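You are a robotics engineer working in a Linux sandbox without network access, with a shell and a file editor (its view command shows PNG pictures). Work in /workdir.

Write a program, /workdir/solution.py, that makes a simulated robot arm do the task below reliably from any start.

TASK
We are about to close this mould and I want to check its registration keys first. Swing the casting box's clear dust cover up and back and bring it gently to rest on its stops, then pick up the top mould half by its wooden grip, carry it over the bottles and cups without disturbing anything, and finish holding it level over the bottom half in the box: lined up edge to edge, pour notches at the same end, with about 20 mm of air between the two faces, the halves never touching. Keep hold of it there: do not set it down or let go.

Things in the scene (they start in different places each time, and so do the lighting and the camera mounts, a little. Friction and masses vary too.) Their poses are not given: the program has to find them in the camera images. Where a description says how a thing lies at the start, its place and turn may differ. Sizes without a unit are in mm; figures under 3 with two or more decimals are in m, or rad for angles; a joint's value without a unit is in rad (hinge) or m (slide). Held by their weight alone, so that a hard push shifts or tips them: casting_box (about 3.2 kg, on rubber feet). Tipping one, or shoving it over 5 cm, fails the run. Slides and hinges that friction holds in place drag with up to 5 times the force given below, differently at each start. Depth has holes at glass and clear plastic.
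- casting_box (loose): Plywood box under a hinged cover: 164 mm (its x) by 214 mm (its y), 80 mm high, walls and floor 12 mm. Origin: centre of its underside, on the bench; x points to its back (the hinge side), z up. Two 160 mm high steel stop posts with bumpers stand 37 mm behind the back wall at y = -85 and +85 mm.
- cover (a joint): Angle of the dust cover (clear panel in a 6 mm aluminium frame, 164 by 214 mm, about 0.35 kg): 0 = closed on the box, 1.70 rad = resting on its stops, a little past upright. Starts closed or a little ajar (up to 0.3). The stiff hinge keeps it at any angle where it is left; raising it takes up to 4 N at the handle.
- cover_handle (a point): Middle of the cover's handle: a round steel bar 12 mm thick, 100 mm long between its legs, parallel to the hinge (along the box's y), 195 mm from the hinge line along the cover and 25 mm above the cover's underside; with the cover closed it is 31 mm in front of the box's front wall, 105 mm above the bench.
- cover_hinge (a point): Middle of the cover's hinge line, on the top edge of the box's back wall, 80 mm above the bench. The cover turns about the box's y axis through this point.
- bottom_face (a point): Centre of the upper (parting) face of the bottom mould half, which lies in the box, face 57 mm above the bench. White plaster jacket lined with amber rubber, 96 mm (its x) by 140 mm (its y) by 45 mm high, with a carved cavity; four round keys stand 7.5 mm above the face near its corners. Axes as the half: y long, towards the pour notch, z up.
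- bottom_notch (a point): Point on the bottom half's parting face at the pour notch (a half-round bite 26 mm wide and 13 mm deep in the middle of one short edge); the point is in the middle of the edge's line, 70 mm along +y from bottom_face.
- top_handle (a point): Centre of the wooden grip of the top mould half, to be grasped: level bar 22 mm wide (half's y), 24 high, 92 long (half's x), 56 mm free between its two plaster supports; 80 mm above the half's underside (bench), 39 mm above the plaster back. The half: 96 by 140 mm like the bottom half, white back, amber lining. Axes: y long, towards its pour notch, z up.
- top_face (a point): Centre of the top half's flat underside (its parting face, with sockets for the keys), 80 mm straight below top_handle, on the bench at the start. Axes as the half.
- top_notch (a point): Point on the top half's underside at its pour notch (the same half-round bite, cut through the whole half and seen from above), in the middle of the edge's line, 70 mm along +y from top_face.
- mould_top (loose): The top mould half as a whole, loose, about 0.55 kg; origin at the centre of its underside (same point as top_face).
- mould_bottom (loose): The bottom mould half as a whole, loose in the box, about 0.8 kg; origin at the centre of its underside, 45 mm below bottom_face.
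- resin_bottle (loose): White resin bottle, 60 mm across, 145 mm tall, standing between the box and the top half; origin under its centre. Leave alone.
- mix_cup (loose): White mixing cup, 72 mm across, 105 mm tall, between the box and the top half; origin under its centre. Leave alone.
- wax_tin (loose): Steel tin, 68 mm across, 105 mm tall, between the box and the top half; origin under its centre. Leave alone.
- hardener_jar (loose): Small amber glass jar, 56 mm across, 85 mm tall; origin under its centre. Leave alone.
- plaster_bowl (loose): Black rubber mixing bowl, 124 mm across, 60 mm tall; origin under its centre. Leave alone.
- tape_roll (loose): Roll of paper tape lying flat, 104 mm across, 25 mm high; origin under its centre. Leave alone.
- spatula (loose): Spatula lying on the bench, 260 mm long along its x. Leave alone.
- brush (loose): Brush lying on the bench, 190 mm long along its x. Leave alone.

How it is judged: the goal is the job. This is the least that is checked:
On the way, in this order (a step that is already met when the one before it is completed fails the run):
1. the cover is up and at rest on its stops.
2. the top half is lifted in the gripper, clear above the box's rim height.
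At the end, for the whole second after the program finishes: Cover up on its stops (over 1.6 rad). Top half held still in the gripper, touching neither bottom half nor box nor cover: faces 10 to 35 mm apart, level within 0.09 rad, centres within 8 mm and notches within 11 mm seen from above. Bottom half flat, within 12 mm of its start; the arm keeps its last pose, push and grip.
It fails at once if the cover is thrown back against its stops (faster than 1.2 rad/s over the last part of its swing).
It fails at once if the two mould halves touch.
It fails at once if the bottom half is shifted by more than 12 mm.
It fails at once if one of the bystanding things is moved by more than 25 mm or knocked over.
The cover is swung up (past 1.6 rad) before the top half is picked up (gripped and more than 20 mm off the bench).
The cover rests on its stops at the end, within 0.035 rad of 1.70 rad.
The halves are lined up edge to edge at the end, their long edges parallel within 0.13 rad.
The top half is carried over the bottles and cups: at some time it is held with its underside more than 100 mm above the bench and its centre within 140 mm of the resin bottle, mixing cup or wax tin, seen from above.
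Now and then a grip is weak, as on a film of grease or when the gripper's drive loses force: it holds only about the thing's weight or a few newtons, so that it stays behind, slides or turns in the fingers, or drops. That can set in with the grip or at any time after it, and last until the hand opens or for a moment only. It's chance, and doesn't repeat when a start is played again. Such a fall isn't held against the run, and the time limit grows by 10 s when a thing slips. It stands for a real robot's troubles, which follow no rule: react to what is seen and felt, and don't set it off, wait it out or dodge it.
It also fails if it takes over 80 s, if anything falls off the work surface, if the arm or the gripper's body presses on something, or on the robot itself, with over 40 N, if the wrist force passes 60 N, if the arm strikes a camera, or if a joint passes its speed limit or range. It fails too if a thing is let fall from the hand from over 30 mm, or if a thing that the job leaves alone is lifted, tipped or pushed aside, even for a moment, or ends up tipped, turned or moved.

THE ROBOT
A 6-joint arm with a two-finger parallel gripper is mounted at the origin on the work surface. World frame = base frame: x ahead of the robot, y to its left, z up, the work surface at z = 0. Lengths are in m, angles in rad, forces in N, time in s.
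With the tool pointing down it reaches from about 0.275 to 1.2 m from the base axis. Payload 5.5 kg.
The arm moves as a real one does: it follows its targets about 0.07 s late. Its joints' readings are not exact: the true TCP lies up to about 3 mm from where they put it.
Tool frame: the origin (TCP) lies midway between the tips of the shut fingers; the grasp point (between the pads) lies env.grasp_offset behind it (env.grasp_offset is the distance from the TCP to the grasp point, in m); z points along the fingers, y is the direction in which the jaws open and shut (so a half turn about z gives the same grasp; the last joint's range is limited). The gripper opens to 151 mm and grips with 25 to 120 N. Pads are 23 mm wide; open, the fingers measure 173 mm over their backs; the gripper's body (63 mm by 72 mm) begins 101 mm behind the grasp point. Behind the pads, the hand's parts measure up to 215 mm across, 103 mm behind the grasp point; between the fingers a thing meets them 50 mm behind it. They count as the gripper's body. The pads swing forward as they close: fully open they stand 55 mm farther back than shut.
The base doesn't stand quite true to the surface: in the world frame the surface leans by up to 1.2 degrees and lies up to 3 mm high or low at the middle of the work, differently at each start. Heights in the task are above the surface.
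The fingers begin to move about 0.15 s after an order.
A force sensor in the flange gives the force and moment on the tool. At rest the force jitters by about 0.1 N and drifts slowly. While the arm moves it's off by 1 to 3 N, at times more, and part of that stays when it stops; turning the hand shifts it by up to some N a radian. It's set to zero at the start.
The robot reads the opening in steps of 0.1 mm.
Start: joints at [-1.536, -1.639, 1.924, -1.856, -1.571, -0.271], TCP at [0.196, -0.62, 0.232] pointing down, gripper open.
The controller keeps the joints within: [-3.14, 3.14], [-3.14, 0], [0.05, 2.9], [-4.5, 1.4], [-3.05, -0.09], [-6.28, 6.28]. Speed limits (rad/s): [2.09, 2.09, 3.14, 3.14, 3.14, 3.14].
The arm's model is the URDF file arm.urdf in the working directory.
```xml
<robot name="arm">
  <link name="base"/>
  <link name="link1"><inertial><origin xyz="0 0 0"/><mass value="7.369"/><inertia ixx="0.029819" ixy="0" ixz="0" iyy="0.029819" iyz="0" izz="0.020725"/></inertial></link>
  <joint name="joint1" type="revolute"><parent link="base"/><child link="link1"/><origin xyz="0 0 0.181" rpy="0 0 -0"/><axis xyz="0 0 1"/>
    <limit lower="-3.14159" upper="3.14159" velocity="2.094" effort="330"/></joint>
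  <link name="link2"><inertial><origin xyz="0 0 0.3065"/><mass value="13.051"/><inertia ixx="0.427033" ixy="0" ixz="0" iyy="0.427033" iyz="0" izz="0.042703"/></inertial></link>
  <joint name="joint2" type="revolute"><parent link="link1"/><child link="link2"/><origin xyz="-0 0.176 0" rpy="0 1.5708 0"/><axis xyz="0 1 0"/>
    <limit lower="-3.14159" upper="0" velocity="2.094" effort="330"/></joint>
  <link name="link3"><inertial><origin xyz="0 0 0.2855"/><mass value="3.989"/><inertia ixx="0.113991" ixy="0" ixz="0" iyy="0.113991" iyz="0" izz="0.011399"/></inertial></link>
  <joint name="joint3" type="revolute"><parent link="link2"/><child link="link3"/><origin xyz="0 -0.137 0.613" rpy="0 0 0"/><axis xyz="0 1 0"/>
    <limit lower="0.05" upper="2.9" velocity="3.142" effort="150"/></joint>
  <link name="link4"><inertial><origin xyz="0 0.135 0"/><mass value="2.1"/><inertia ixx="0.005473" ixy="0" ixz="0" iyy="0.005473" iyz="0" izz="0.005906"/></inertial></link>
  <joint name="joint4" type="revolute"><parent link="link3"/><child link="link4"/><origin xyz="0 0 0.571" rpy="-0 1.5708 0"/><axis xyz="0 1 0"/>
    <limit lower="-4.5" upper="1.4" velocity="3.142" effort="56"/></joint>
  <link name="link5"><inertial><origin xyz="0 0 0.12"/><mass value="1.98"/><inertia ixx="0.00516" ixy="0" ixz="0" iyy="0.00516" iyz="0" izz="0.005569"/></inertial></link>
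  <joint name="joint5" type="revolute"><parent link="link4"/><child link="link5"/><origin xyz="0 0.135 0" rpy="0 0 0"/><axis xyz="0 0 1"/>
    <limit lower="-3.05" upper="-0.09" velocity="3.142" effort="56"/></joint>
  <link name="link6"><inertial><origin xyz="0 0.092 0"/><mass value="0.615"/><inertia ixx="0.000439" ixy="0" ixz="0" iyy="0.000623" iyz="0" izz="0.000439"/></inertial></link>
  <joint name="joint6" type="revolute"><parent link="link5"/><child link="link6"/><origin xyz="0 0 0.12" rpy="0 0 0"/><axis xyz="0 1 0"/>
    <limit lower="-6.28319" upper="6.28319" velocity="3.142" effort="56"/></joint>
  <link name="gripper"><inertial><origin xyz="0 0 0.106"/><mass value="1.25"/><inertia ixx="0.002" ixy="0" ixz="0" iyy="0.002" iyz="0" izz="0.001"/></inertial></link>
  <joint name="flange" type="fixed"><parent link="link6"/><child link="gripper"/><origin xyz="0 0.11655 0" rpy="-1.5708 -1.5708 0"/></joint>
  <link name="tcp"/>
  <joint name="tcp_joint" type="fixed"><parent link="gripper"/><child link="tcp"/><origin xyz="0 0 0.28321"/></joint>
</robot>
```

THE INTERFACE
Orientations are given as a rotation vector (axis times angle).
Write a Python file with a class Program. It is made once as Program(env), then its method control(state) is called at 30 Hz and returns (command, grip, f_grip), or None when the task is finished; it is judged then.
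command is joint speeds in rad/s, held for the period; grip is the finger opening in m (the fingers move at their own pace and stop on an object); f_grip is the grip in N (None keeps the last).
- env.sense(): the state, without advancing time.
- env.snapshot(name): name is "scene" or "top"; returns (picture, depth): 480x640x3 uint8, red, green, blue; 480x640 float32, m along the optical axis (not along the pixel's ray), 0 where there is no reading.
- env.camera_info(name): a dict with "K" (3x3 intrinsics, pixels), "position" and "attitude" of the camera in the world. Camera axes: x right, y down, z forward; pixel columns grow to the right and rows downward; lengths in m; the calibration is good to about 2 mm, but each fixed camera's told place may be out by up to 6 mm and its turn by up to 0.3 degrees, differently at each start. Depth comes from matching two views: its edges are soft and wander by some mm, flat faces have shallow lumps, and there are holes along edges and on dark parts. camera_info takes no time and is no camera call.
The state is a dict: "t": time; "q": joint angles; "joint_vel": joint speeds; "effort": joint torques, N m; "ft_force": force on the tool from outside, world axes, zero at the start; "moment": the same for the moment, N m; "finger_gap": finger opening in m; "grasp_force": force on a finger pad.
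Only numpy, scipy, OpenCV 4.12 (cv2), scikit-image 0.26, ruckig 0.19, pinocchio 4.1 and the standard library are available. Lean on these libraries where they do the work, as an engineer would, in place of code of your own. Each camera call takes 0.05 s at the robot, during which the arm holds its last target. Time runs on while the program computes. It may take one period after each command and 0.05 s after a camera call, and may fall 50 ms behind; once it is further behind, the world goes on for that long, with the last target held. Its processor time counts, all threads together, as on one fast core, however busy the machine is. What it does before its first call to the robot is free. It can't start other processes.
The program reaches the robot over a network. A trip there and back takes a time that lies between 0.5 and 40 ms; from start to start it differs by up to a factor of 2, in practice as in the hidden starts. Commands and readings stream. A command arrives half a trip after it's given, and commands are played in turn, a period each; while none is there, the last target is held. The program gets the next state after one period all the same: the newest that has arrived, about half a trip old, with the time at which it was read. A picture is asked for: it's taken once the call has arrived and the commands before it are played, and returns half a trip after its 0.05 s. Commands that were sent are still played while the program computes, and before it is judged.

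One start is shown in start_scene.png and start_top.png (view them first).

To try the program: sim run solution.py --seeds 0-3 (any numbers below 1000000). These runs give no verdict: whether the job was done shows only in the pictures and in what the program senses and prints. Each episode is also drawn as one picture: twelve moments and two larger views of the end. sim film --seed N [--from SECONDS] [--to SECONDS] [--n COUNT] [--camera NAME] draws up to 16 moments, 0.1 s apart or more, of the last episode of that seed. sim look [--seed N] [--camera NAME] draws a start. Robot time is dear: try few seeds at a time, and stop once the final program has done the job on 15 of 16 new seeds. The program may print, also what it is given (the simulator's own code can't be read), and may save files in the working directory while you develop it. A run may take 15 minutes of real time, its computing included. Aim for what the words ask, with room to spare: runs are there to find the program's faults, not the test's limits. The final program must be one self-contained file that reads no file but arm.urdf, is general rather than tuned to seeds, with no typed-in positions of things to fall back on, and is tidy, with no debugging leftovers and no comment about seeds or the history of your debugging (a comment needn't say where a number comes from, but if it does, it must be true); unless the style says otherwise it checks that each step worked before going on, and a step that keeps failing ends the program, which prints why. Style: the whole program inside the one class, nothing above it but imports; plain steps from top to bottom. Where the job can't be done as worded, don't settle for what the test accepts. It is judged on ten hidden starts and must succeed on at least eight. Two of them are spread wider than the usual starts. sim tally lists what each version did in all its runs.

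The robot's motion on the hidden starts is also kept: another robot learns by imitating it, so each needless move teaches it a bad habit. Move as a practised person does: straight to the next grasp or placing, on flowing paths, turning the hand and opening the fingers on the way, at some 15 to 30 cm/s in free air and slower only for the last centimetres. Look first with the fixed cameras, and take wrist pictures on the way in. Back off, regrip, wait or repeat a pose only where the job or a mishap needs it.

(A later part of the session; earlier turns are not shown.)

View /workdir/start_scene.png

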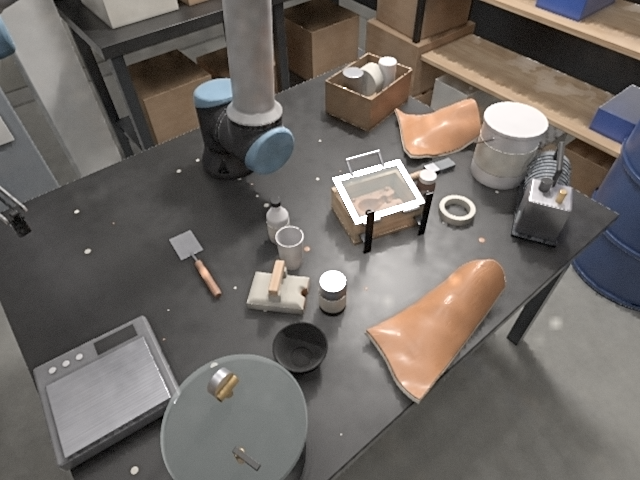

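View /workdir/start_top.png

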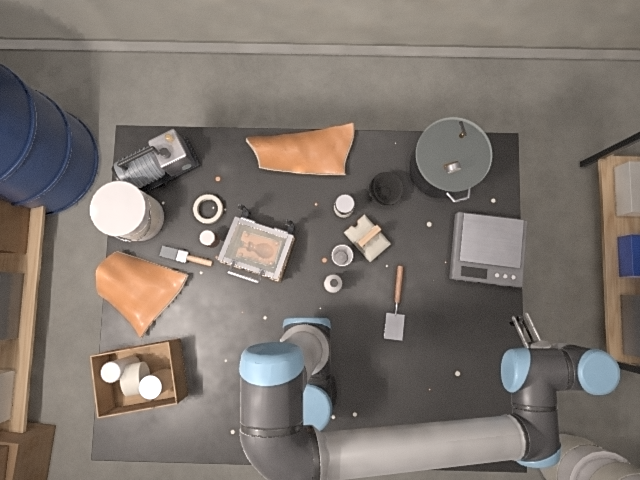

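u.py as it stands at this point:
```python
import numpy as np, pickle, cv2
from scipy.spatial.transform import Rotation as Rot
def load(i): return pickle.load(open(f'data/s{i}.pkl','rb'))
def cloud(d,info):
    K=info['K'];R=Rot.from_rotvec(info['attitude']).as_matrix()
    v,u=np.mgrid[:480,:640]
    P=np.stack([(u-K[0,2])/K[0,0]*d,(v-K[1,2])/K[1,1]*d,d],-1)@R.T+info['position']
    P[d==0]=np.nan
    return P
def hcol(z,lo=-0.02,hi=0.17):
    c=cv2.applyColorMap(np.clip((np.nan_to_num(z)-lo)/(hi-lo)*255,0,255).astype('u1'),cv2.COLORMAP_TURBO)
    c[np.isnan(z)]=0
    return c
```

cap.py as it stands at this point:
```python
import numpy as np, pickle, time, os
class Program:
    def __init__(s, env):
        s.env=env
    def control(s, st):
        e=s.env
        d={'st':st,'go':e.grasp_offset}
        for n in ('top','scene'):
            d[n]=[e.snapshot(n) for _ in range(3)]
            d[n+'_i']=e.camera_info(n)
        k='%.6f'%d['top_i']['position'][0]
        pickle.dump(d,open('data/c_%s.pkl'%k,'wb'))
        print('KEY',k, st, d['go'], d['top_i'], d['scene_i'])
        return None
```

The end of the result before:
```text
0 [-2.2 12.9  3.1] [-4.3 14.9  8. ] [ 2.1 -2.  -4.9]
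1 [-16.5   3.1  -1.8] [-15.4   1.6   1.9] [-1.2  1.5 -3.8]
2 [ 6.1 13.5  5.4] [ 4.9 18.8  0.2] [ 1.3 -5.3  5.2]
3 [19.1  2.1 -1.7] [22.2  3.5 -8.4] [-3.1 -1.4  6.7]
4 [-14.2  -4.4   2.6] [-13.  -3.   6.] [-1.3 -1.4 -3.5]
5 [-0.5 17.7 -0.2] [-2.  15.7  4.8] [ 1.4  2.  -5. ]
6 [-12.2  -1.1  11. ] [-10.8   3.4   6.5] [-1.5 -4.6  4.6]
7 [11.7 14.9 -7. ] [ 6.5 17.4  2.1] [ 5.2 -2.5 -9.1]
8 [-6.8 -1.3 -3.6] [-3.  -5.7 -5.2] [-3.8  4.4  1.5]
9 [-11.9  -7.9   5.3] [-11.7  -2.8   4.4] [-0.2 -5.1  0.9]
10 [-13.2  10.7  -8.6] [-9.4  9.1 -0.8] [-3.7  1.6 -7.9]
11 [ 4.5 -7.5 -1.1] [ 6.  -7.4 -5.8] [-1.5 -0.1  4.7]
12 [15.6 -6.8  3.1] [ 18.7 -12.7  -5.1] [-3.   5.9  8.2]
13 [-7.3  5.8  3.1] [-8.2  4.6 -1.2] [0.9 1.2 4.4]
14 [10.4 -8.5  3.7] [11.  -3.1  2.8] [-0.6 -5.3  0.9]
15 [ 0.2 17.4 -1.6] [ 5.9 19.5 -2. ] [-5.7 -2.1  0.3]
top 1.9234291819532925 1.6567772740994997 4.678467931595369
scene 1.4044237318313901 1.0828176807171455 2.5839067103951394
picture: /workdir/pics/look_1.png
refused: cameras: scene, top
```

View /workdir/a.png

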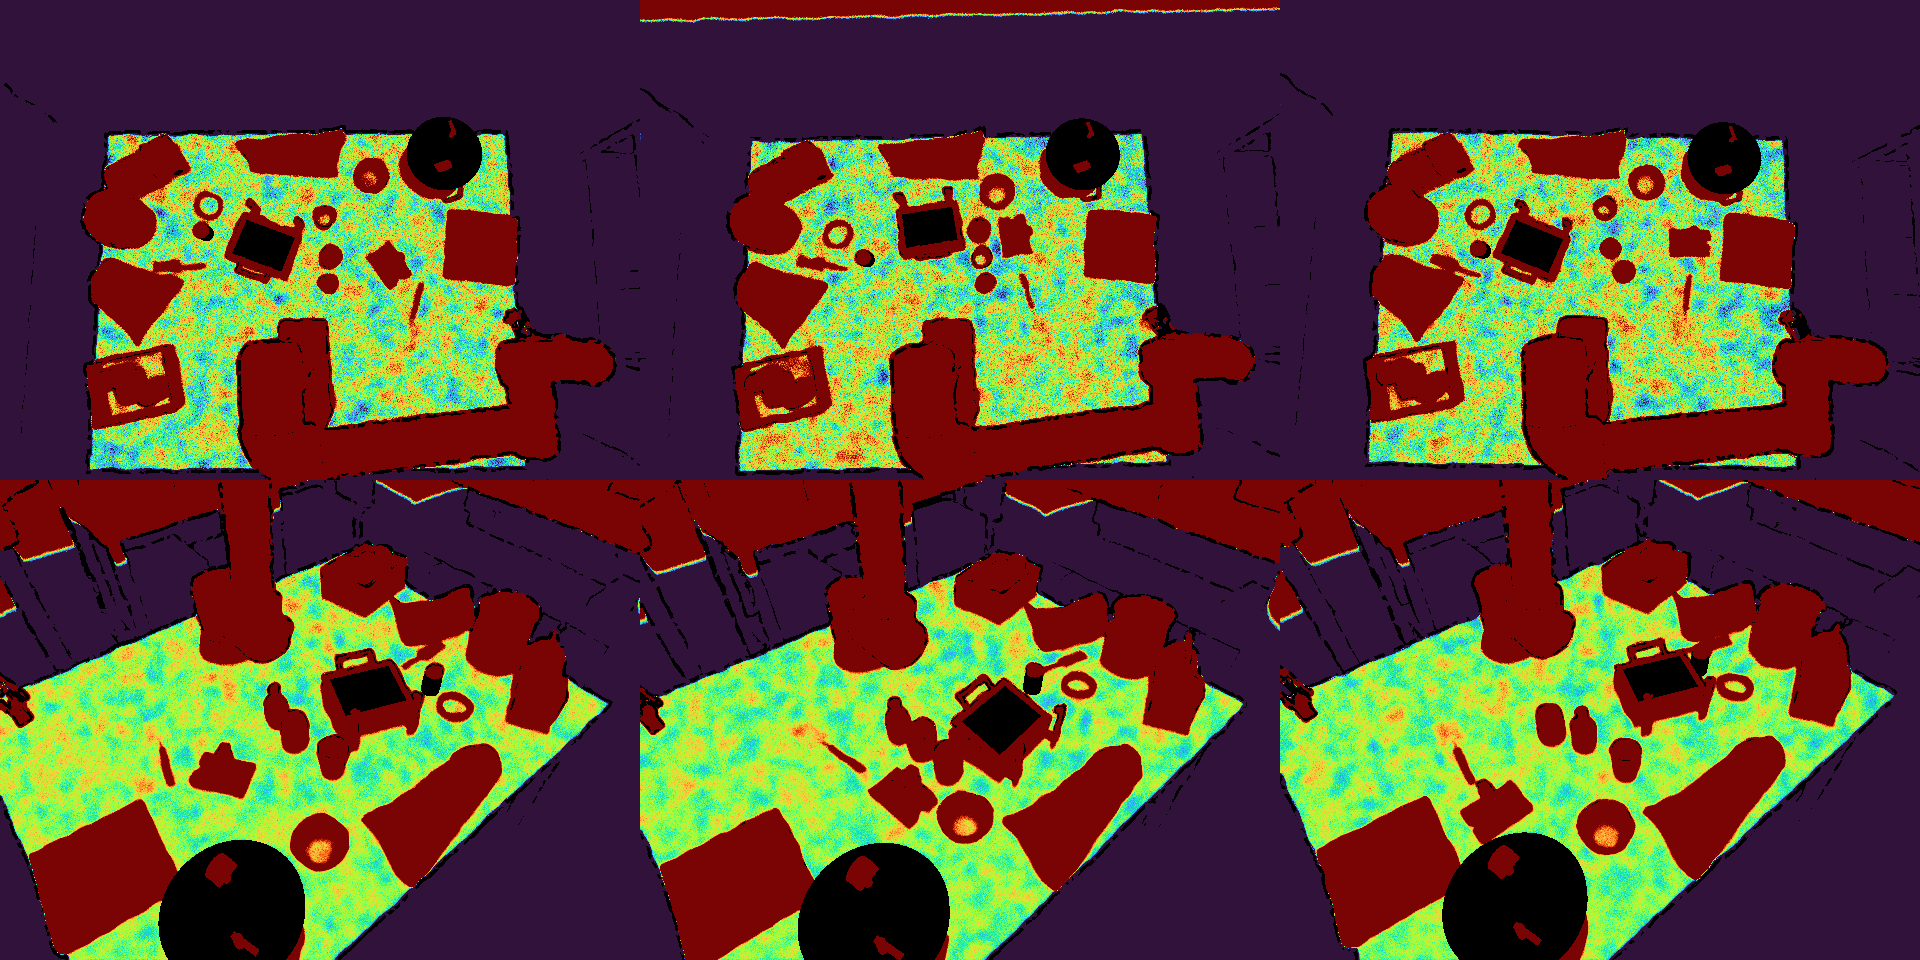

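```bash
cd /workdir; cat >> u.py <<'E'
from scipy.optimize import least_squares
from scipy import ndimage as ni
np.set_printoptions(precision=1,suppress=True,linewidth=200)
def plane(P):
    Q=P[::2,::2].reshape(-1,3);Q=Q[(abs(Q[:,2])<.03)&(Q[:,0]>.1)&(Q[:,0]<.9)&(abs(Q[:,1])<.6)]
    A=np.c_[Q[:,0]-.5,Q[:,1],np.ones(len(Q))];m=np.ones(len(Q),bool)
    for t in (.015,.01,.01,.01): c=np.linalg.lstsq(A[m],Q[m,2],rcond=None)[0];m=abs(A@c-Q[:,2])<t
    return c
def view(d,n):
    D=np.array([x[1] for x in d[n]]);dp=D.sum(0)/np.maximum((D>0).sum(0),1)
    inf=dict(d[n+'_i']);c=plane(cloud(dp,inf))
    L=Rot.from_rotvec([c[1],-c[0],0]).inv()
    inf['position']=L.apply(inf['position']-[.5,0,c[2]])+[.5,0,0];inf['attitude']=(L*Rot.from_rotvec(inf['attitude'])).as_rotvec()
    return dict(im=np.mean([x[0] for x in d[n]],0).astype('f4'),dp=dp,P=cloud(dp,inf),K=inf['K'],R=Rot.from_rotvec(inf['attitude']).as_matrix(),c=inf['position'])
def rays(v,uv): return np.c_[(uv-v['K'][:2,2])/v['K'][0,0],np.ones(len(uv))]@v['R'].T
def proj(v,X):
    Y=(X-v['c'])@v['R'];return Y[...,:2]/Y[...,2:]*v['K'][0,0]+v['K'][:2,2]
def Rz(a): return Rot.from_rotvec([0,0,a]).as_matrix()
def Ry(a): return Rot.from_rotvec([0,a,0]).as_matrix()
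E
cat > p2.py <<'E'
from u import *
def cover(v):
    h=cv2.morphologyEx((v['dp']==0).astype('u1'),cv2.MORPH_OPEN,np.ones((3,3)))
    n,l,s,ce=cv2.connectedComponentsWithStats(h,connectivity=4)
    for k in range(1,n):
        if 900<s[k,4]<3000:
            m=(l==k).astype('u1');ring=(cv2.dilate(m,np.ones((5,5)))>m)&(v['dp']>0);Q=v['P'][ring]
            if .07<np.median(Q[:,2])<.13:break
    from skimage.measure import find_contours
    e=max(find_contours(m,.5),key=len)[:,::-1];r=rays(v,e)
    def f(p):
        R=Rz(p[2])@Ry(p[3]);o=np.array([p[0],p[1],.08]);c=(v['c']-o)@R;d=r@R
        X=c+d*((p[6]-c[2])/d[:,2:]);a=np.maximum(abs(X[:,0]+.082)-p[4],abs(X[:,1])-p[5])
        return np.r_[a,(((Q-o)@R)[:,2]-p[6])*.3]*1000
    c=Q.mean(0)
    return min((least_squares(f,[c[0]+.08*np.cos(y),c[1]+.08*np.sin(y),y,.1,.06,.085,.006],loss='soft_l1') for y in (-.4,0,.4)),key=lambda r:r.cost).x
def half(v):
    P=v['P'];z=np.nan_to_num(P[...,2]);m=(z>.025)&(z<.055)&(v['im'].mean(2)>130)
    m=cv2.morphologyEx(m.astype('u1'),cv2.MORPH_OPEN,np.ones((4,4)));m2=cv2.dilate(m,np.ones((17,17)))
    n,l=cv2.connectedComponents(m2);best=[]
    for k in range(1,n):
        Q=P[(l==k)&(m>0)&(z>0)];c,(w,h),a=cv2.minAreaRect(Q[:,:2].astype('f4'));a=np.radians(a)
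        if w>h:w,h,a=h,w,a+np.pi/2
        best.append((abs(w-.096)+abs(h-.14),c,a))
    _,c,a=min(best)
    # rgb edge refine
    t=np.linspace(-1,1,20);E=[];N=[]
    for s in(-1,1):
        for y in t*.065:
            if abs(y)>.03:E.append([s*.048,y,.03]);N.append([s,0,0])
        for x in t*.044:
            if abs(x)>.017:E.append([x,s*.07,.03]);N.append([0,s,0])
    E=np.array(E);N=np.array(N);g=v['im'].mean(2)
    def S(p,X,g=g): return ni.map_coordinates(g,proj(v,X@Rz(p[2]).T+[p[0],p[1],0]).T[::-1],order=1)
    from scipy.optimize import minimize
    p0=np.r_[c,a];p=minimize(lambda p:sum((S(p,E+N*k)-S(p,E-N*k)).sum() for k in(.002,.004)),p0,method='Nelder-Mead',options=dict(initial_simplex=np.vstack([p0,p0+np.diag([.003,.003,.03])]))).x
    s=S(p,np.array([[0,.064,.04],[0,-.064,.04]]),z)
    if s[0]>s[1]:p[2]+=np.pi
    return p
if __name__=='__main__':
  H=[];C=[];crops=[]
  for i in range(16):
    d=load(i);a,b=view(d,'top'),view(d,'scene');p,q=cover(a),cover(b);h=half(a)
    print(i,p*1e3,(q-p)*1e3,h*1e3)
    hh=[];cc=[]
    for v,pp in((a,p),(b,q)):
        X=(v['P'].reshape(-1,3)-np.r_[h[:2]+pp[:2]-p[:2],0])@Rz(h[2]);hh.append(X[(abs(X[:,0])<.065)&(abs(X[:,1])<.085)])
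        X=(v['P'].reshape(-1,3)-np.r_[pp[:2],.08])@Rz(pp[2])@Ry(pp[3]);cc.append(X[(abs(X[:,0]+.08)<.15)&(abs(X[:,1])<.12)])
    H.append(hh);C.append(cc)
    for v in(a,b):
        u=proj(v,np.r_[h[:2],.04]).astype(int);crops.append(cv2.resize(v['im'][u[1]-40:u[1]+40,u[0]-40:u[0]+40,::-1],(240,240),interpolation=cv2.INTER_CUBIC))
  pickle.dump((H,C),open('data/agg.pkl','wb'))
  cv2.imwrite('b.png',np.vstack([np.hstack(crops[i*8:i*8+8]) for i in range(4)]))
  def plot(A,B,i,j,o,s=3):
    im=np.full((450,600,3),255,'u1')
    for g in range(-300,300,10):
        col=(120,)*3 if g%50==0 else (220,)*3
        cv2.line(im,(int(o[0]+g*s),0),(int(o[0]+g*s),999),col);cv2.line(im,(0,int(o[1]-g*s)),(999,int(o[1]-g*s)),col)
    for X,c in((A,(255,0,0)),(B,(0,0,255))):
        u=(o[0]+X[:,i]*1e3*s).astype(int);w=(o[1]-X[:,j]*1e3*s).astype(int);k=(u>=0)&(u<600)&(w>=0)&(w<450);im[w[k],u[k]]=c
    return im
  A,B=[np.vstack([h[k] for h in H]) for k in(0,1)];D,E=[np.vstack([h[k] for h in C]) for k in(0,1)]
  def sl(f,A,B):return A[f(A)],B[f(B)]
  cv2.imwrite('a.png',np.vstack([np.hstack([plot(*sl(lambda X:abs(abs(X[:,0])-.02)<.006,A,B),1,2,(300,400)),plot(*sl(lambda X:abs(X[:,1])<.012,A,B),0,2,(300,400)),plot(*sl(lambda X:abs(abs(X[:,1])-.04)<.012,A,B),0,2,(300,400))]),
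   np.hstack([plot(*sl(lambda X:X[:,2]>.07,A,B),1,0,(300,225)),plot(*sl(lambda X:abs(X[:,1])<.04,D,E),0,2,(550,250),2.5),plot(*sl(lambda X:X[:,2]>-.005,D,E),0,1,(480,225),2)])]))
E
python p2.py
```

View /workdir/a.png

View /workdir/b.png

```text
0 [ 591.6  119.8 -363.   168.6   63.8   88.9    6.3] [ -8.4  -2.3  -7.4 -18.5   0.1   0.    1.6] [ 450.6 -285.8 2198.8]
1 [653.4  89.3 139.5 265.4  63.7  89.    5.9] [  9.7 -15.1   0.4  -8.2  -0.2  -0.8  -0.9] [ 550.9 -224.5 4833.5]
2 [ 589.4  162.1 -374.1   94.    63.7   88.7    5.3] [ -7.7   0.8 -11.6 -29.    0.4  -0.1   1.8] [ 857.7    9.4 3148.8]
3 [ 675.4   -7.5 -355.1  133.3   63.8   89.1    4. ] [ -2.1   4.5  -2.6 -18.3  -0.    0.    2.3] [ 434.7 -677.  3050.2]
4 [614.  232.7 -49.6 267.9  63.5  88.7   4.8] [ -1.9   2.    9.2 -14.    0.4   0.1   0.8] [ 553.1 -321.4 5397.4]
5 [689.2 190.1 -79.   31.8  63.9  88.8   4.5] [  2.7  -8.2   6.4 -28.7  -0.1  -0.7   2.3] [ 550.6 -353.7 1358.4]
6 [714.8  32.9 -90.6  39.7  63.4  88.7   6.1] [  6.5   0.9  -1.  -15.5   0.6  -0.3   0.3] [ 584.3 -342.5 1483.9]
7 [ 606.4  112.2 -348.   261.5   64.4   89.3    4.8] [ -3.2   1.6 -12.8 -29.7  -0.8  -0.4   2.1] [ 549.  -227.9  316. ]
8 [675.9 210.5 -20.1  35.3  63.8  89.2   5.8] [  6.3  -3.8 -11.  -20.8   0.6  -0.8   1.4] [ 485.  -171.3  495.9]
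9 [677.2 137.3 350.3 172.6  63.5  88.6   4.8] [-7.1 -0.9  5.1 -4.2 -0.  -0.3  0.1] [ 465.7 -214.6 5571.1]
10 [ 596.8  163.4 -330.3  139.    64.2   89.4    4.9] [  1.    1.8 -11.1 -37.6   0.5  -0.4   3.3] [ 616.1 -205.9 6248.8]
11 [663.7 124.4  54.6 304.3  64.   89.6   4.3] [  2.3  -4.    1.5 -17.3  -0.2  -0.5   1.5] [ 396.6 -265.8 4566.3]
12 [ 668.8  183.7 -170.1  273.2   63.4   88.7    5.1] [  3.   -7.9  -3.1 -15.2   0.4  -0.1   1.6] [ 581.1 -245.8 3377.6]
13 [ 660.6  107.6 -530.6  289.3   64.    88.9    4.4] [ -6.8  -4.6  -9.6 -34.6   0.   -0.2   2.8] [ 550.5 -289.6 3706. ]
14 [601.6 127.1 228.2 142.   63.5  88.9   4.6] [ 2.7 -3.3  2.3  1.7 -0.  -0.4  0.6] [ 557.  -348.3 2961.5]
15 [604.5 222.3 160.7 145.2  63.8  88.9   6.4] [  5.8  -5.6  -6.7 -11.8   0.1  -0.4  -1.2] [ 514.3 -187.9 2788.5]
[ WARN:0@3.854] global loadsave.cpp:1063 imwrite_ Unsupported depth image for selected encoder is fallbacked to CV_8U.
```

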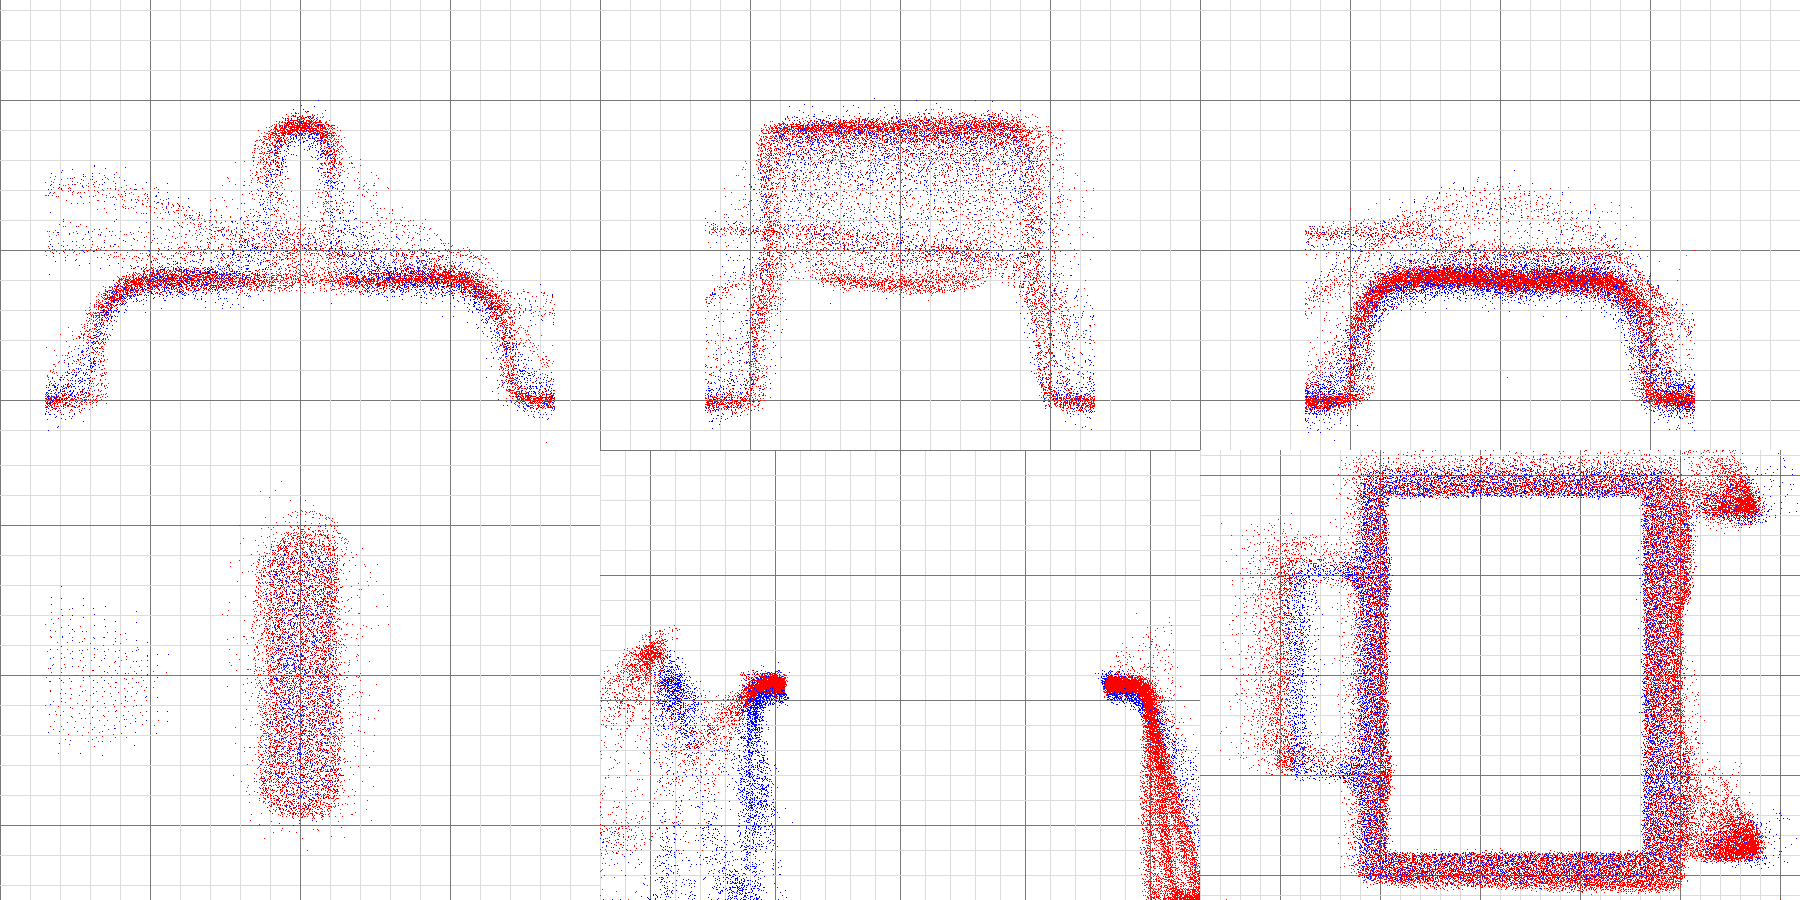

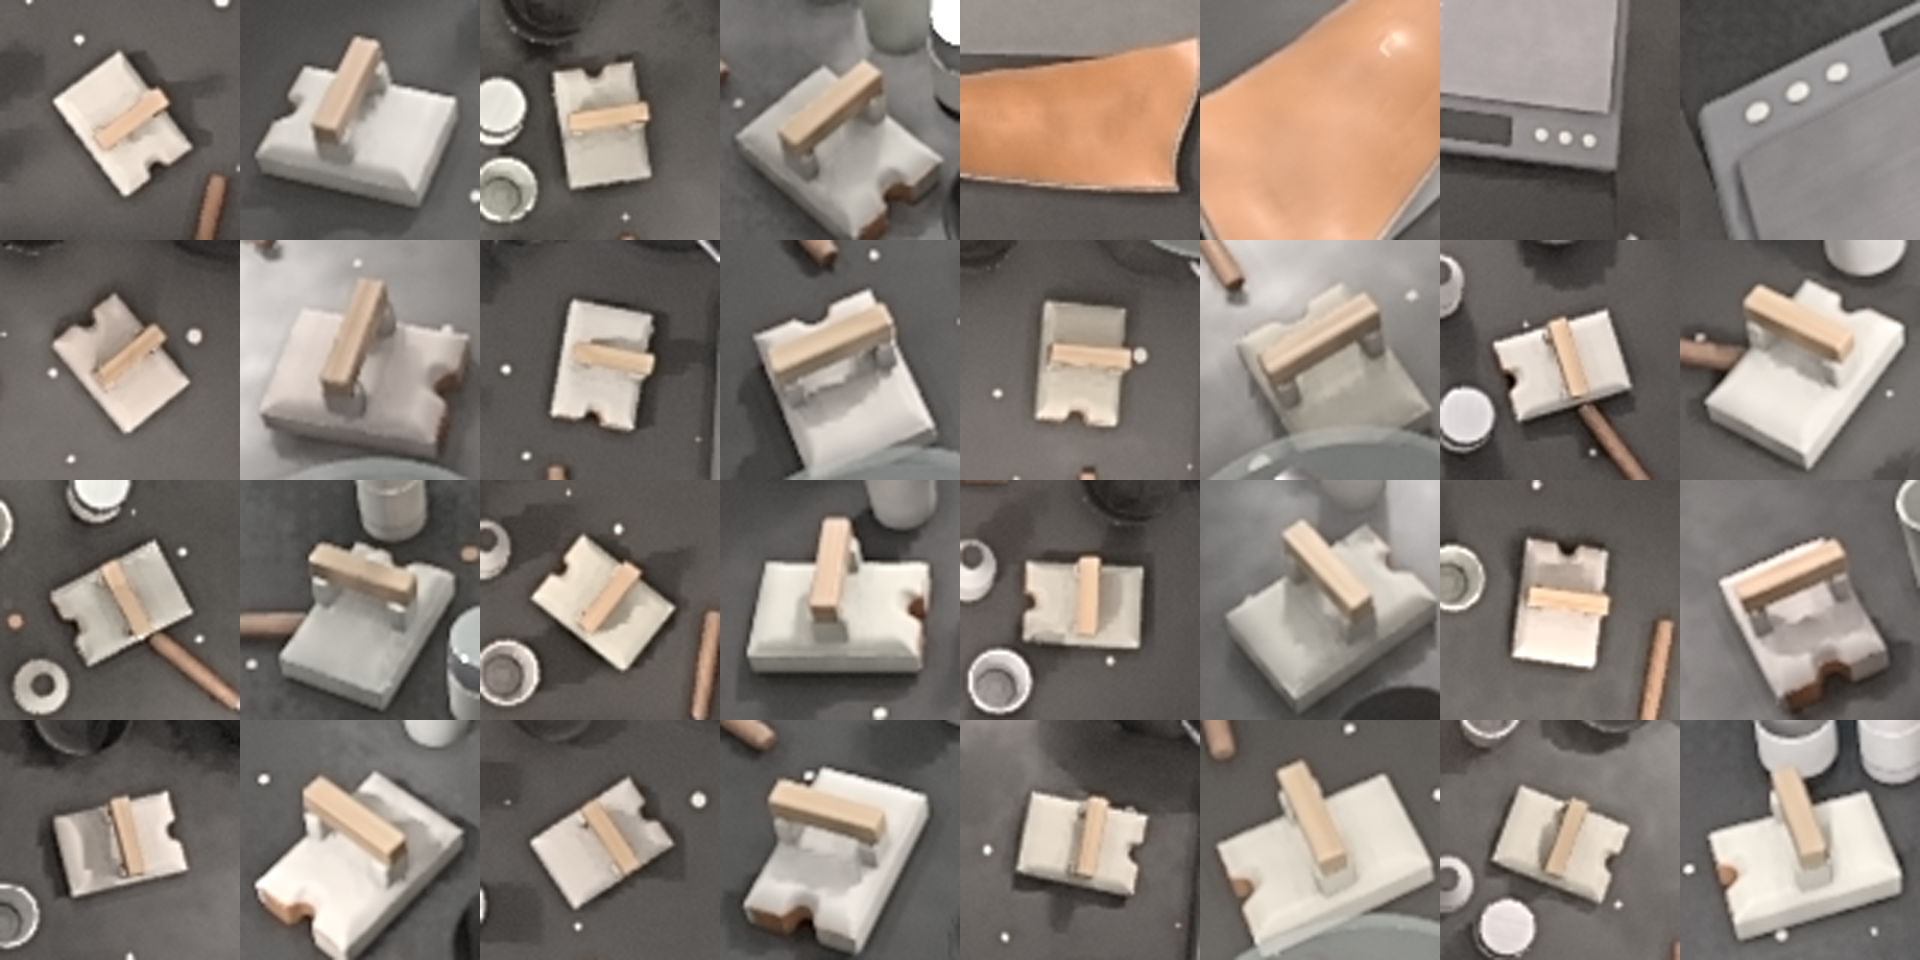

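```bash
cd /workdir; cat > solution.py <<'E'
import cv2
import numpy as np
import pinocchio as pin
from scipy import ndimage
from scipy.optimize import least_squares
from scipy.spatial.transform import Rotation
from skimage.measure import find_contours


class Program:
    DT = 1 / 30
    CAMERAS = ("top", "scene")
    MIDDLE = np.array([0.5, 0.0, 0.0])
    UP = np.array([0.0, 0.0, 1.0])
    HAND_DOWN = np.array([[0.0, 1, 0], [1, 0, 0], [0, 0, -1]])
    RIM = 0.080
    STOP = 1.70
    HANDLE = np.array([-0.195, 0.0, 0.025])
    WINDOW = np.array([-0.082, 0.0, 0.006])
    WINDOW_HALF = np.array([0.064, 0.089])

    class Failed(Exception):
        pass

    def __init__(self, env):
        self.env = env
        self.model = pin.buildModelFromUrdf("arm.urdf")
        self.data = self.model.createData()
        self.tcp = self.model.getFrameId("tcp")
        self.templates = self.half_templates()
        self.steps = self.job()

    def control(self, state):
        self.state = state
        try:
            return next(self.steps, None)
        except self.Failed as why:
            print("Stopped:", why)
            return None

    def job(self):
        self.q = np.array(self.state["q"])
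        self.gap, self.squeeze = self.state["finger_gap"], 25.0
        cover, half = self.survey()
        self.pose = self.start_pose()
        print(cover, half, self.pose)
        hinge, yaw, angle = np.r_[cover[:2], self.RIM], cover[2], cover[3]
        hand_yaw = self.nearest(yaw, self.pose[3], np.pi)
        side = np.cos(hand_yaw - yaw)
        bar = lambda a: hinge + self.turn(yaw, a) @ self.HANDLE
        lean = lambda a: 0.45 * a
        axis = self.turn(yaw, lean(angle))[:, 2]
        at = bar(angle) + 0.003 * axis
        above = at + axis * (0.23 - at[2])
        self.gap = 0.036
        self.tag = 'reach'
        yield from self.travel([above, at], hand_yaw, side * lean(angle))
        self.tag = 'close'
        give = np.zeros(3)
        for _ in range(3): yield self.step()
        zero = self.force()
        jaw = self.turn(yaw, lean(angle))[:, 0]
        for i in range(35):
            self.gap = max(0, self.gap - 0.04 * self.DT)
            f = (self.force() - zero) @ jaw
            give += jaw * (f - np.clip(f, -1, 1)) * 0.0006 * self.DT
            yield self.step(np.r_[at + give, self.pose[3:]])
        self.tag = 'swing'
        rate = 0
        drag = []
        while angle < self.STOP + 0.06:
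            rate = min(rate + 1.5 * self.DT, 0.8, 0.07 + 3 * max(0, self.STOP - 0.03 - angle))
            angle += rate * self.DT
            out = (bar(angle) - hinge) / np.linalg.norm(self.HANDLE)
            along = np.cross(self.turn(yaw)[:, 1], out)
            f = self.force() - zero
            fr = f @ out
            give += out * (fr - np.clip(fr, -2, 2)) * 0.0006 * self.DT
            drag.append(-f @ along)
            self.note = [angle, fr, drag[-1], *give * 1000]
            if angle < self.STOP - 0.05:
                level = np.median(drag[-8:])
            elif drag[-1] > level + 3:
                break
            yield self.step(np.r_[bar(angle) + 0.003 * self.turn(yaw, lean(angle))[:, 2] + give, hand_yaw, side * lean(angle)])
        self.tag = 'release'
        self.gap = 0.036
        while self.state["finger_gap"] < 0.028:
            yield self.step()
        self.tag = 'tohalf'
        grip = np.r_[half[:2], 0.077]
        hand_yaw = self.nearest(half[2] + np.pi / 2, self.pose[3], np.pi)
        for c in self.travel([self.pose[:3] + 0.07 * self.turn(yaw, lean(angle) / 2)[:, 2], np.r_[half[:2], 0.26], grip], hand_yaw, 0, (0.12, 0.75)):
            if np.linalg.norm(self.pose[:3] - bar(angle)) > 0.06:
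                self.gap = 0.055
            yield c
        self.tag = 'grip'
        for _ in range(3): yield self.step()
        views = [self.look(n, 2) for n in self.CAMERAS]
        self.gap, self.squeeze = 0, 70
        for _ in range(25): yield self.step()
        self.tag = 'carry'
        centre = hinge - 0.082 * self.turn(yaw)[:, 0]
        goal = hand_yaw + self.nearest(yaw - half[2], 0, 2 * np.pi)
        rel = (grip - centre) @ self.turn(yaw)
        via = rel * 0.19 / abs(rel[1])
        via[0] = min(via[0], 0)
        via = centre + self.turn(yaw) @ via
        yield from self.travel([np.r_[half[:2], 0.28], np.r_[via[:2], 0.28], np.r_[centre[:2], 0.28], np.r_[centre[:2], 0.23]], goal, 0, (0.28, 0.75))
        self.tag = 'hover'
        for _ in range(4): yield self.step()
        views = [self.look(n, 2) for n in self.CAMERAS]
        yield from self.travel([np.r_[centre[:2], 0.157]], goal, 0)
        for _ in range(4): yield self.step()
        views = [self.look(n, 2) for n in self.CAMERAS]

    # ---- motion
    @staticmethod
    def turn(yaw, pitch=0.0):
        return pin.rpy.rpyToMatrix(0.0, float(pitch), float(yaw))

    @staticmethod
    def nearest(angle, to, period):
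        return angle - period * np.round((angle - to) / period)

    def force(self):
        return self.state["ft_force"] @ self.bench.rotation

    def start_pose(self):
        pin.framesForwardKinematics(self.model, self.data, self.q)
        tool = self.bench.actInv(self.data.oMf[self.tcp])
        roll, pitch, yaw = pin.rpy.matrixToRpy(tool.rotation @ self.HAND_DOWN)
        self.roll = roll
        return np.r_[tool.translation - self.env.grasp_offset * tool.rotation[:, 2], yaw, pitch]

    def step(self, pose=None):
        q = self.q.copy()
        if pose is not None:
            self.pose = pose
            self.roll *= 0.95
            attitude = pin.rpy.rpyToMatrix(self.roll, pose[4], pose[3]) @ self.HAND_DOWN
            goal = self.bench * pin.SE3(attitude, pose[:3] + self.env.grasp_offset * attitude[:, 2])
            for _ in range(3):
                jacobian = pin.computeFrameJacobian(self.model, self.data, q, self.tcp)
                pin.framesForwardKinematics(self.model, self.data, q)
                error = pin.log(self.data.oMf[self.tcp].actInv(goal)).vector
                q += np.linalg.solve(jacobian.T @ jacobian + 1e-6 * np.eye(6), jacobian.T @ error)
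        speed = (q - self.q) / self.DT
        speed /= max(1.0, np.max(np.abs(speed) / (0.8 * self.model.velocityLimit)))
        self.q += speed * self.DT
        return speed, self.gap, self.squeeze

    def travel(self, points, yaw, pitch, turning=(0.0, 0.8), bend=0.07, speed=0.28):
        points = np.vstack([self.pose[:3], points])
        path = [points[0]]
        u = np.linspace(0, 1, 30)[:, None]
        for before, corner, after in zip(points, points[1:], points[2:]):
            a, b = (d * min(0.5, bend / np.linalg.norm(d)) for d in (before - corner, after - corner))
            path.append(corner + (1 - u) ** 2 * a + u ** 2 * b)
        path = np.vstack(path + [points[-1]])
        arc = np.r_[0, np.cumsum(np.linalg.norm(np.diff(path, axis=0), axis=1))]
        start = self.pose[3:]
        swing = np.array([yaw, pitch]) - start
        speed = min(speed, 1.4 * arc[-1] * (turning[1] - turning[0]) / max(np.abs(swing).max(), 1e-6))
        s = [0.0]
        while s[-1] < arc[-1]:
            s.append(min(arc[-1], s[-1] + self.DT * min(speed, 0.04 + 5 * (arc[-1] - s[-1]))))
        window = np.hanning(13)
        s = np.convolve(np.pad(s, 11, "edge"), window / window.sum(), "valid")[1:]
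        for d in s:
            w = np.interp(d / arc[-1], turning, (0, 1))
            yield self.step(np.r_[[np.interp(d, arc, x) for x in path.T], start + swing * w * w * (3 - 2 * w)])

    # ---- vision
    def look(self, name, count):
        shots = [self.env.snapshot(name) for _ in range(count)]
        readings = sum((depth > 0).astype(np.float32) for _, depth in shots)
        depth = sum(depth for _, depth in shots) / np.maximum(readings, 1)
        colour = sum(picture.astype(np.float32) for picture, _ in shots) / count
        return {"camera": self.cameras[name], "colour": colour, "depth": depth}

    @staticmethod
    def rays(camera, u, v):
        K = camera["K"]
        return np.c_[(u - K[0, 2]) / K[0, 0], (v - K[1, 2]) / K[1, 1], np.ones(len(u))] @ camera["R"].T

    def cloud(self, view, mask=True):
        v, u = np.nonzero((view["depth"] > 0) & mask)
        return view["camera"]["at"] + self.rays(view["camera"], u, v) * view["depth"][v, u, None]

    def survey(self):
        self.cameras = {}
        for name in self.CAMERAS:
            info = self.env.camera_info(name)
            self.cameras[name] = {"K": np.array(info["K"]), "at": np.array(info["position"]),
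                                  "R": Rotation.from_rotvec(info["attitude"]).as_matrix()}
        views = [self.look(name, 2) for name in self.CAMERAS]
        planes = [self.fit_bench(view) for view in views]
        self.bench = self.bench_frame(np.mean(planes, axis=0))
        for view, plane in zip(views, planes):
            camera, frame = view["camera"], self.bench_frame(plane)
            camera["at"], camera["R"] = frame.actInv(camera["at"]), frame.rotation.T @ camera["R"]
        covers = np.array([self.find_cover(view) for view in views])
        cover = covers.mean(axis=0)
        windows = np.array([np.r_[c[:2], 0] + self.turn(*c[2:]) @ self.WINDOW for c in covers])
        for view, window in zip(views, windows):
            view["camera"]["at"][:2] += (windows.mean(axis=0) - window)[:2]
        self.dbg = covers, views
        return cover, self.find_half(views[0])

    def bench_frame(self, plane):
        lean = pin.exp3(np.array([plane[1], -plane[0], 0.0]))
        return pin.SE3(lean, self.MIDDLE + plane[2] * self.UP - lean @ self.MIDDLE)

    def fit_bench(self, view):
        sparse = np.zeros(view["depth"].shape, bool)
        sparse[::3, ::3] = True
        points = self.cloud(view, sparse) - self.MIDDLE
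        points = points[np.all(np.abs(points) < (0.4, 0.6, 0.035), axis=1)]
        terms = np.c_[points[:, :2], np.ones(len(points))]
        flat = np.ones(len(points), bool)
        for band in (0.015, 0.01, 0.01, 0.01):
            plane = np.linalg.lstsq(terms[flat], points[flat, 2], rcond=None)[0]
            flat = np.abs(terms @ plane - points[:, 2]) < band
        return plane

    def find_cover(self, view):
        camera = view["camera"]
        holes = cv2.morphologyEx((view["depth"] == 0).astype(np.uint8), cv2.MORPH_OPEN, np.ones((3, 3)))
        count, labels, stats, _ = cv2.connectedComponentsWithStats(holes, connectivity=4)
        fits = []
        for k in range(1, count):
            if not 500 < stats[k, cv2.CC_STAT_AREA] < 5000:
                continue
            hole = (labels == k).astype(np.uint8)
            frame = self.cloud(view, cv2.dilate(hole, np.ones((5, 5))) > hole)
            if not 0.06 < np.median(frame[:, 2]) < 0.15:
                continue
            edge = max(find_contours(hole, 0.5), key=len)
            rays = self.rays(camera, edge[:, 1], edge[:, 0])

            def misfit(p):
                hinge, axes = np.r_[p[:2], self.RIM], self.turn(p[2], p[3])
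                eye, d = (camera["at"] - hinge) @ axes - self.WINDOW, rays @ axes
                hits = eye[:2] - d[:, :2] * eye[2] / d[:, 2:]
                return 1000 * np.r_[np.max(np.abs(hits) - self.WINDOW_HALF, axis=1),
                                    0.2 * ((frame - hinge) @ axes[:, 2] - self.WINDOW[2])]

            centre, size, degrees = cv2.minAreaRect(frame[:, :2].astype(np.float32))
            yaw = self.nearest(np.radians(degrees + 90 * (size[0] > size[1])), 0, np.pi)
            guess = np.r_[centre - (self.turn(yaw) @ self.WINDOW)[:2], yaw, 0.15]
            fits.append(least_squares(misfit, guess, loss="soft_l1", x_scale=(1, 1, 10, 10), max_nfev=25))
        return min(fits, key=lambda fit: np.mean(np.abs(fit.fun))).x

    CELL = 0.004
    def half_templates(self):
        x, y = np.mgrid[-24:25, -24:25] * self.CELL
        templates = []
        for yaw in np.radians(np.arange(0, 180, 10)):
            a, b = np.abs(x * np.cos(yaw) + y * np.sin(yaw)), np.abs(y * np.cos(yaw) - x * np.sin(yaw))
            outside = np.maximum(a - 0.048, b - 0.070)
            height = np.where((a < 0.046) & (b < 0.011), 0.092, 0.041 * (outside < 0))
            templates.append((yaw, ndimage.gaussian_filter(height, 0.8).astype(np.float32), (outside < 0.012).astype(np.float32)))
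        return templates

    def find_half(self, view):
        corner, shape = np.array([0.15, -0.65]), (190, 300)
        points = self.cloud(view)
        cells = np.round((points[:, :2] - corner) / self.CELL).astype(int)
        keep = np.all((cells >= 0) & (cells < shape), axis=1) & (points[:, 2] < 0.2)
        height = np.full(shape, -1, np.float32)
        np.maximum.at(height, tuple(cells[keep].T), points[keep, 2].astype(np.float32))
        height = height[tuple(ndimage.distance_transform_edt(height < -0.05, return_distances=False, return_indices=True))]
        matches = []
        for yaw, template, mask in self.templates:
            cost, _, cell, _ = cv2.minMaxLoc(cv2.matchTemplate(height, template, cv2.TM_SQDIFF, mask=mask))
            matches.append((np.sqrt(cost / mask.sum()), *(corner + (np.array(cell[::-1]) + 24) * self.CELL), yaw))
        cost, x, y, yaw = min(matches)
        self.cost = cost
        local = (points[keep] - (x, y, 0)) @ self.turn(yaw)
        ends = [local[(np.abs(local[:, 0]) < 0.009) & (np.abs(local[:, 1] - e) < 0.008), 2].mean() - local[(np.abs(np.abs(local[:, 0]) - .027) < 0.009) & (np.abs(local[:, 1] - e) < 0.008), 2].mean() for e in (0.062, -0.062)]
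        return np.array([x, y, yaw + np.pi * (ends[0] > ends[1])])
E
cat > wrap.txt <<'E'


import pickle, time
Base = Program
class Program(Base):
    def __init__(s, env):
        s.log=[]; s.shots=[]; s.tag=''; s.note=[]
        class E:
            grasp_offset=env.grasp_offset
            camera_info=staticmethod(env.camera_info); sense=staticmethod(env.sense)
            @staticmethod
            def snapshot(n):
                r=env.snapshot(n); s.shots.append((len(s.log),n,r,getattr(s,'pose',None))); return r
        Base.__init__(s,E)
    def control(s, st):
        try: c=Base.control(s,st)
        except Exception:
            import traceback; print(traceback.format_exc()); c=None
        g=s.steps; names=[]
        while g is not None and hasattr(g,'gi_code'): names.append(g.gi_code.co_name); g=g.gi_yieldfrom
        s.log.append((s.tag or '/'.join(names[1:]),st,s.q.copy(),getattr(s,'pose',None),s.gap,s.note)); s.note=[]
        if c is None:
            info={n:s.env.camera_info(n) for n in s.CAMERAS}; k='%.6f'%info['top']['position'][0]
            pickle.dump(dict(log=s.log,shots=s.shots,info=info,cams=s.cameras),open('data/c_%s.pkl'%k,'wb')); print('KEY',k)
        return c
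E
cat > dev.sh <<'E'
cat ${2:-solution.py} wrap.txt > dev.py; sim run dev.py --seeds $1 > out.txt; grep -v KEY out.txt
awk '/^seed/{s=$2; sub(":","",s)} /KEY/{print "mv data/c_"$2".pkl data/r"s".pkl"}' out.txt | sh
E
cat > off.py <<'E'
from u import *
import solution,time
class Env:
    grasp_offset=.018
    def __init__(s,d):s.d=d;s.k=0
    def camera_info(s,n):return s.d[n+'_i']
    def snapshot(s,n):s.k+=1;return s.d[n][s.k%3]
if __name__=='__main__':
  for i in range(16):
    d=load(i);p=solution.Program(Env(d));t=time.process_time();c,h=p.survey();print(i,c*1e3,np.diff(p.dbg[0],axis=0)*1e3,h*1e3,p.cost,time.process_time()-t)
E
cat > lg.py <<'E'
from u import *
import sys
d=pickle.load(open(f'data/r{sys.argv[1]}.pkl','rb'));a,b,k=map(float,sys.argv[2:5])
for tag,st,q,pose,gap,note in [l for l in d['log'] if a<=l[1]['t']<=b][::int(k)]:
    print(tag[-16:],'%.2f'%st['t'],pose[:3]*1e3,'F',st['ft_force'],'M',st['moment']*10,'g %.1f %.1f'%(st['finger_gap']*1e3,st['grasp_force']),'dq %.1f'%(abs(q-st['q']).max()*1e3),' '.join('%.2f'%x for x in note))
E
python off.py
```

```text
0 [ 587.2  119.1 -365.9  164.9] [[ -8.9  -1.5  -5.7 -12.2]] [ 450.  -290.  2268.9] 0.010959376 0.5209164340000001
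1 [658.2  81.7 139.7 257.2] [[  9.8 -14.9   1.3 -24. ]] [ 558.  -234.  4886.9] 0.0101179145 0.5120071149999998
2 [570.8 215.2 400.2  52.5] [[ -37.1  106.4 1549.3  -78.7]] [ 546.  -366.  3141.6] 0.0110475 0.5229072380000002
3 [ 674.1   -5.2 -357.1  118.8] [[-1.9  4.8 -2.1 -8.5]] [ 450.  -358.   698.1] 0.010480967 0.5218845609999998
4 [612.9 233.6 -44.9 260.1] [[ -1.2   2.1   9.1 -17.5]] [ 558.  -326.  5410.5] 0.009941048 0.519101172
5 [690.3 186.3 -75.3  12.6] [[  2.4  -7.3   7.6 -19.1]] [ 554.  -362.  1396.3] 0.009396635 0.5139445380000001
6 [717.9  33.5 -90.6  33. ] [[  6.4   1.1  -0.3 -15.9]] [ 590.  -346.  1396.3] 0.009855272 0.5210643159999995
7 [ 604.5  113.2 -354.6  242.1] [[ -3.4   2.2 -12.7 -18.3]] [ 550.  -226.   349.1] 0.009837197 0.5133387450000004
8 [679.  208.9 -24.2  27.7] [[ 6.  -3.2 -8.8 -8.3]] [ 490.  -170.   523.6] 0.009607495 0.5141980579999998
9 [673.5 136.7 352.5 164.4] [[ -6.5  -1.    2.7 -13.9]] [ 462.  -218.  5585.1] 0.009594299 0.5133901430000005
10 [ 601.1  168.6 -270.3  125.9] [[  8.7  10.5 119.7  -9. ]] [ 618. -202.    0.] 0.012417231 0.5229996110000004
11 [664.6 122.4  54.5 291. ] [[  3.   -4.    0.4 -16.6]] [ 398.  -270.  4537.9] 0.009241705 0.5169393549999999
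12 [ 670.   179.9 -171.2  267.2] [[  3.5  -7.3  -1.  -12.7]] [ 586.  -250.  3316.1] 0.008631571 0.5168433459999999
13 [ 656.9  105.4 -535.9  272. ] [[ -6.6  -4.2  -7.4 -18.4]] [ 550.  -294.  3665.2] 0.009463323 0.5123558560000001
14 [602.8 125.2 227.7 135.1] [[ 3.  -3.3  1.7 -2.6]] [ 562.  -354.  2967.1] 0.009321332 0.5132152810000008
15 [607.5 219.4 156.9 138.4] [[  5.9  -5.8  -8.  -23.9]] [ 518.  -190.  2792.5] 0.009195186 0.5199816470000016
```

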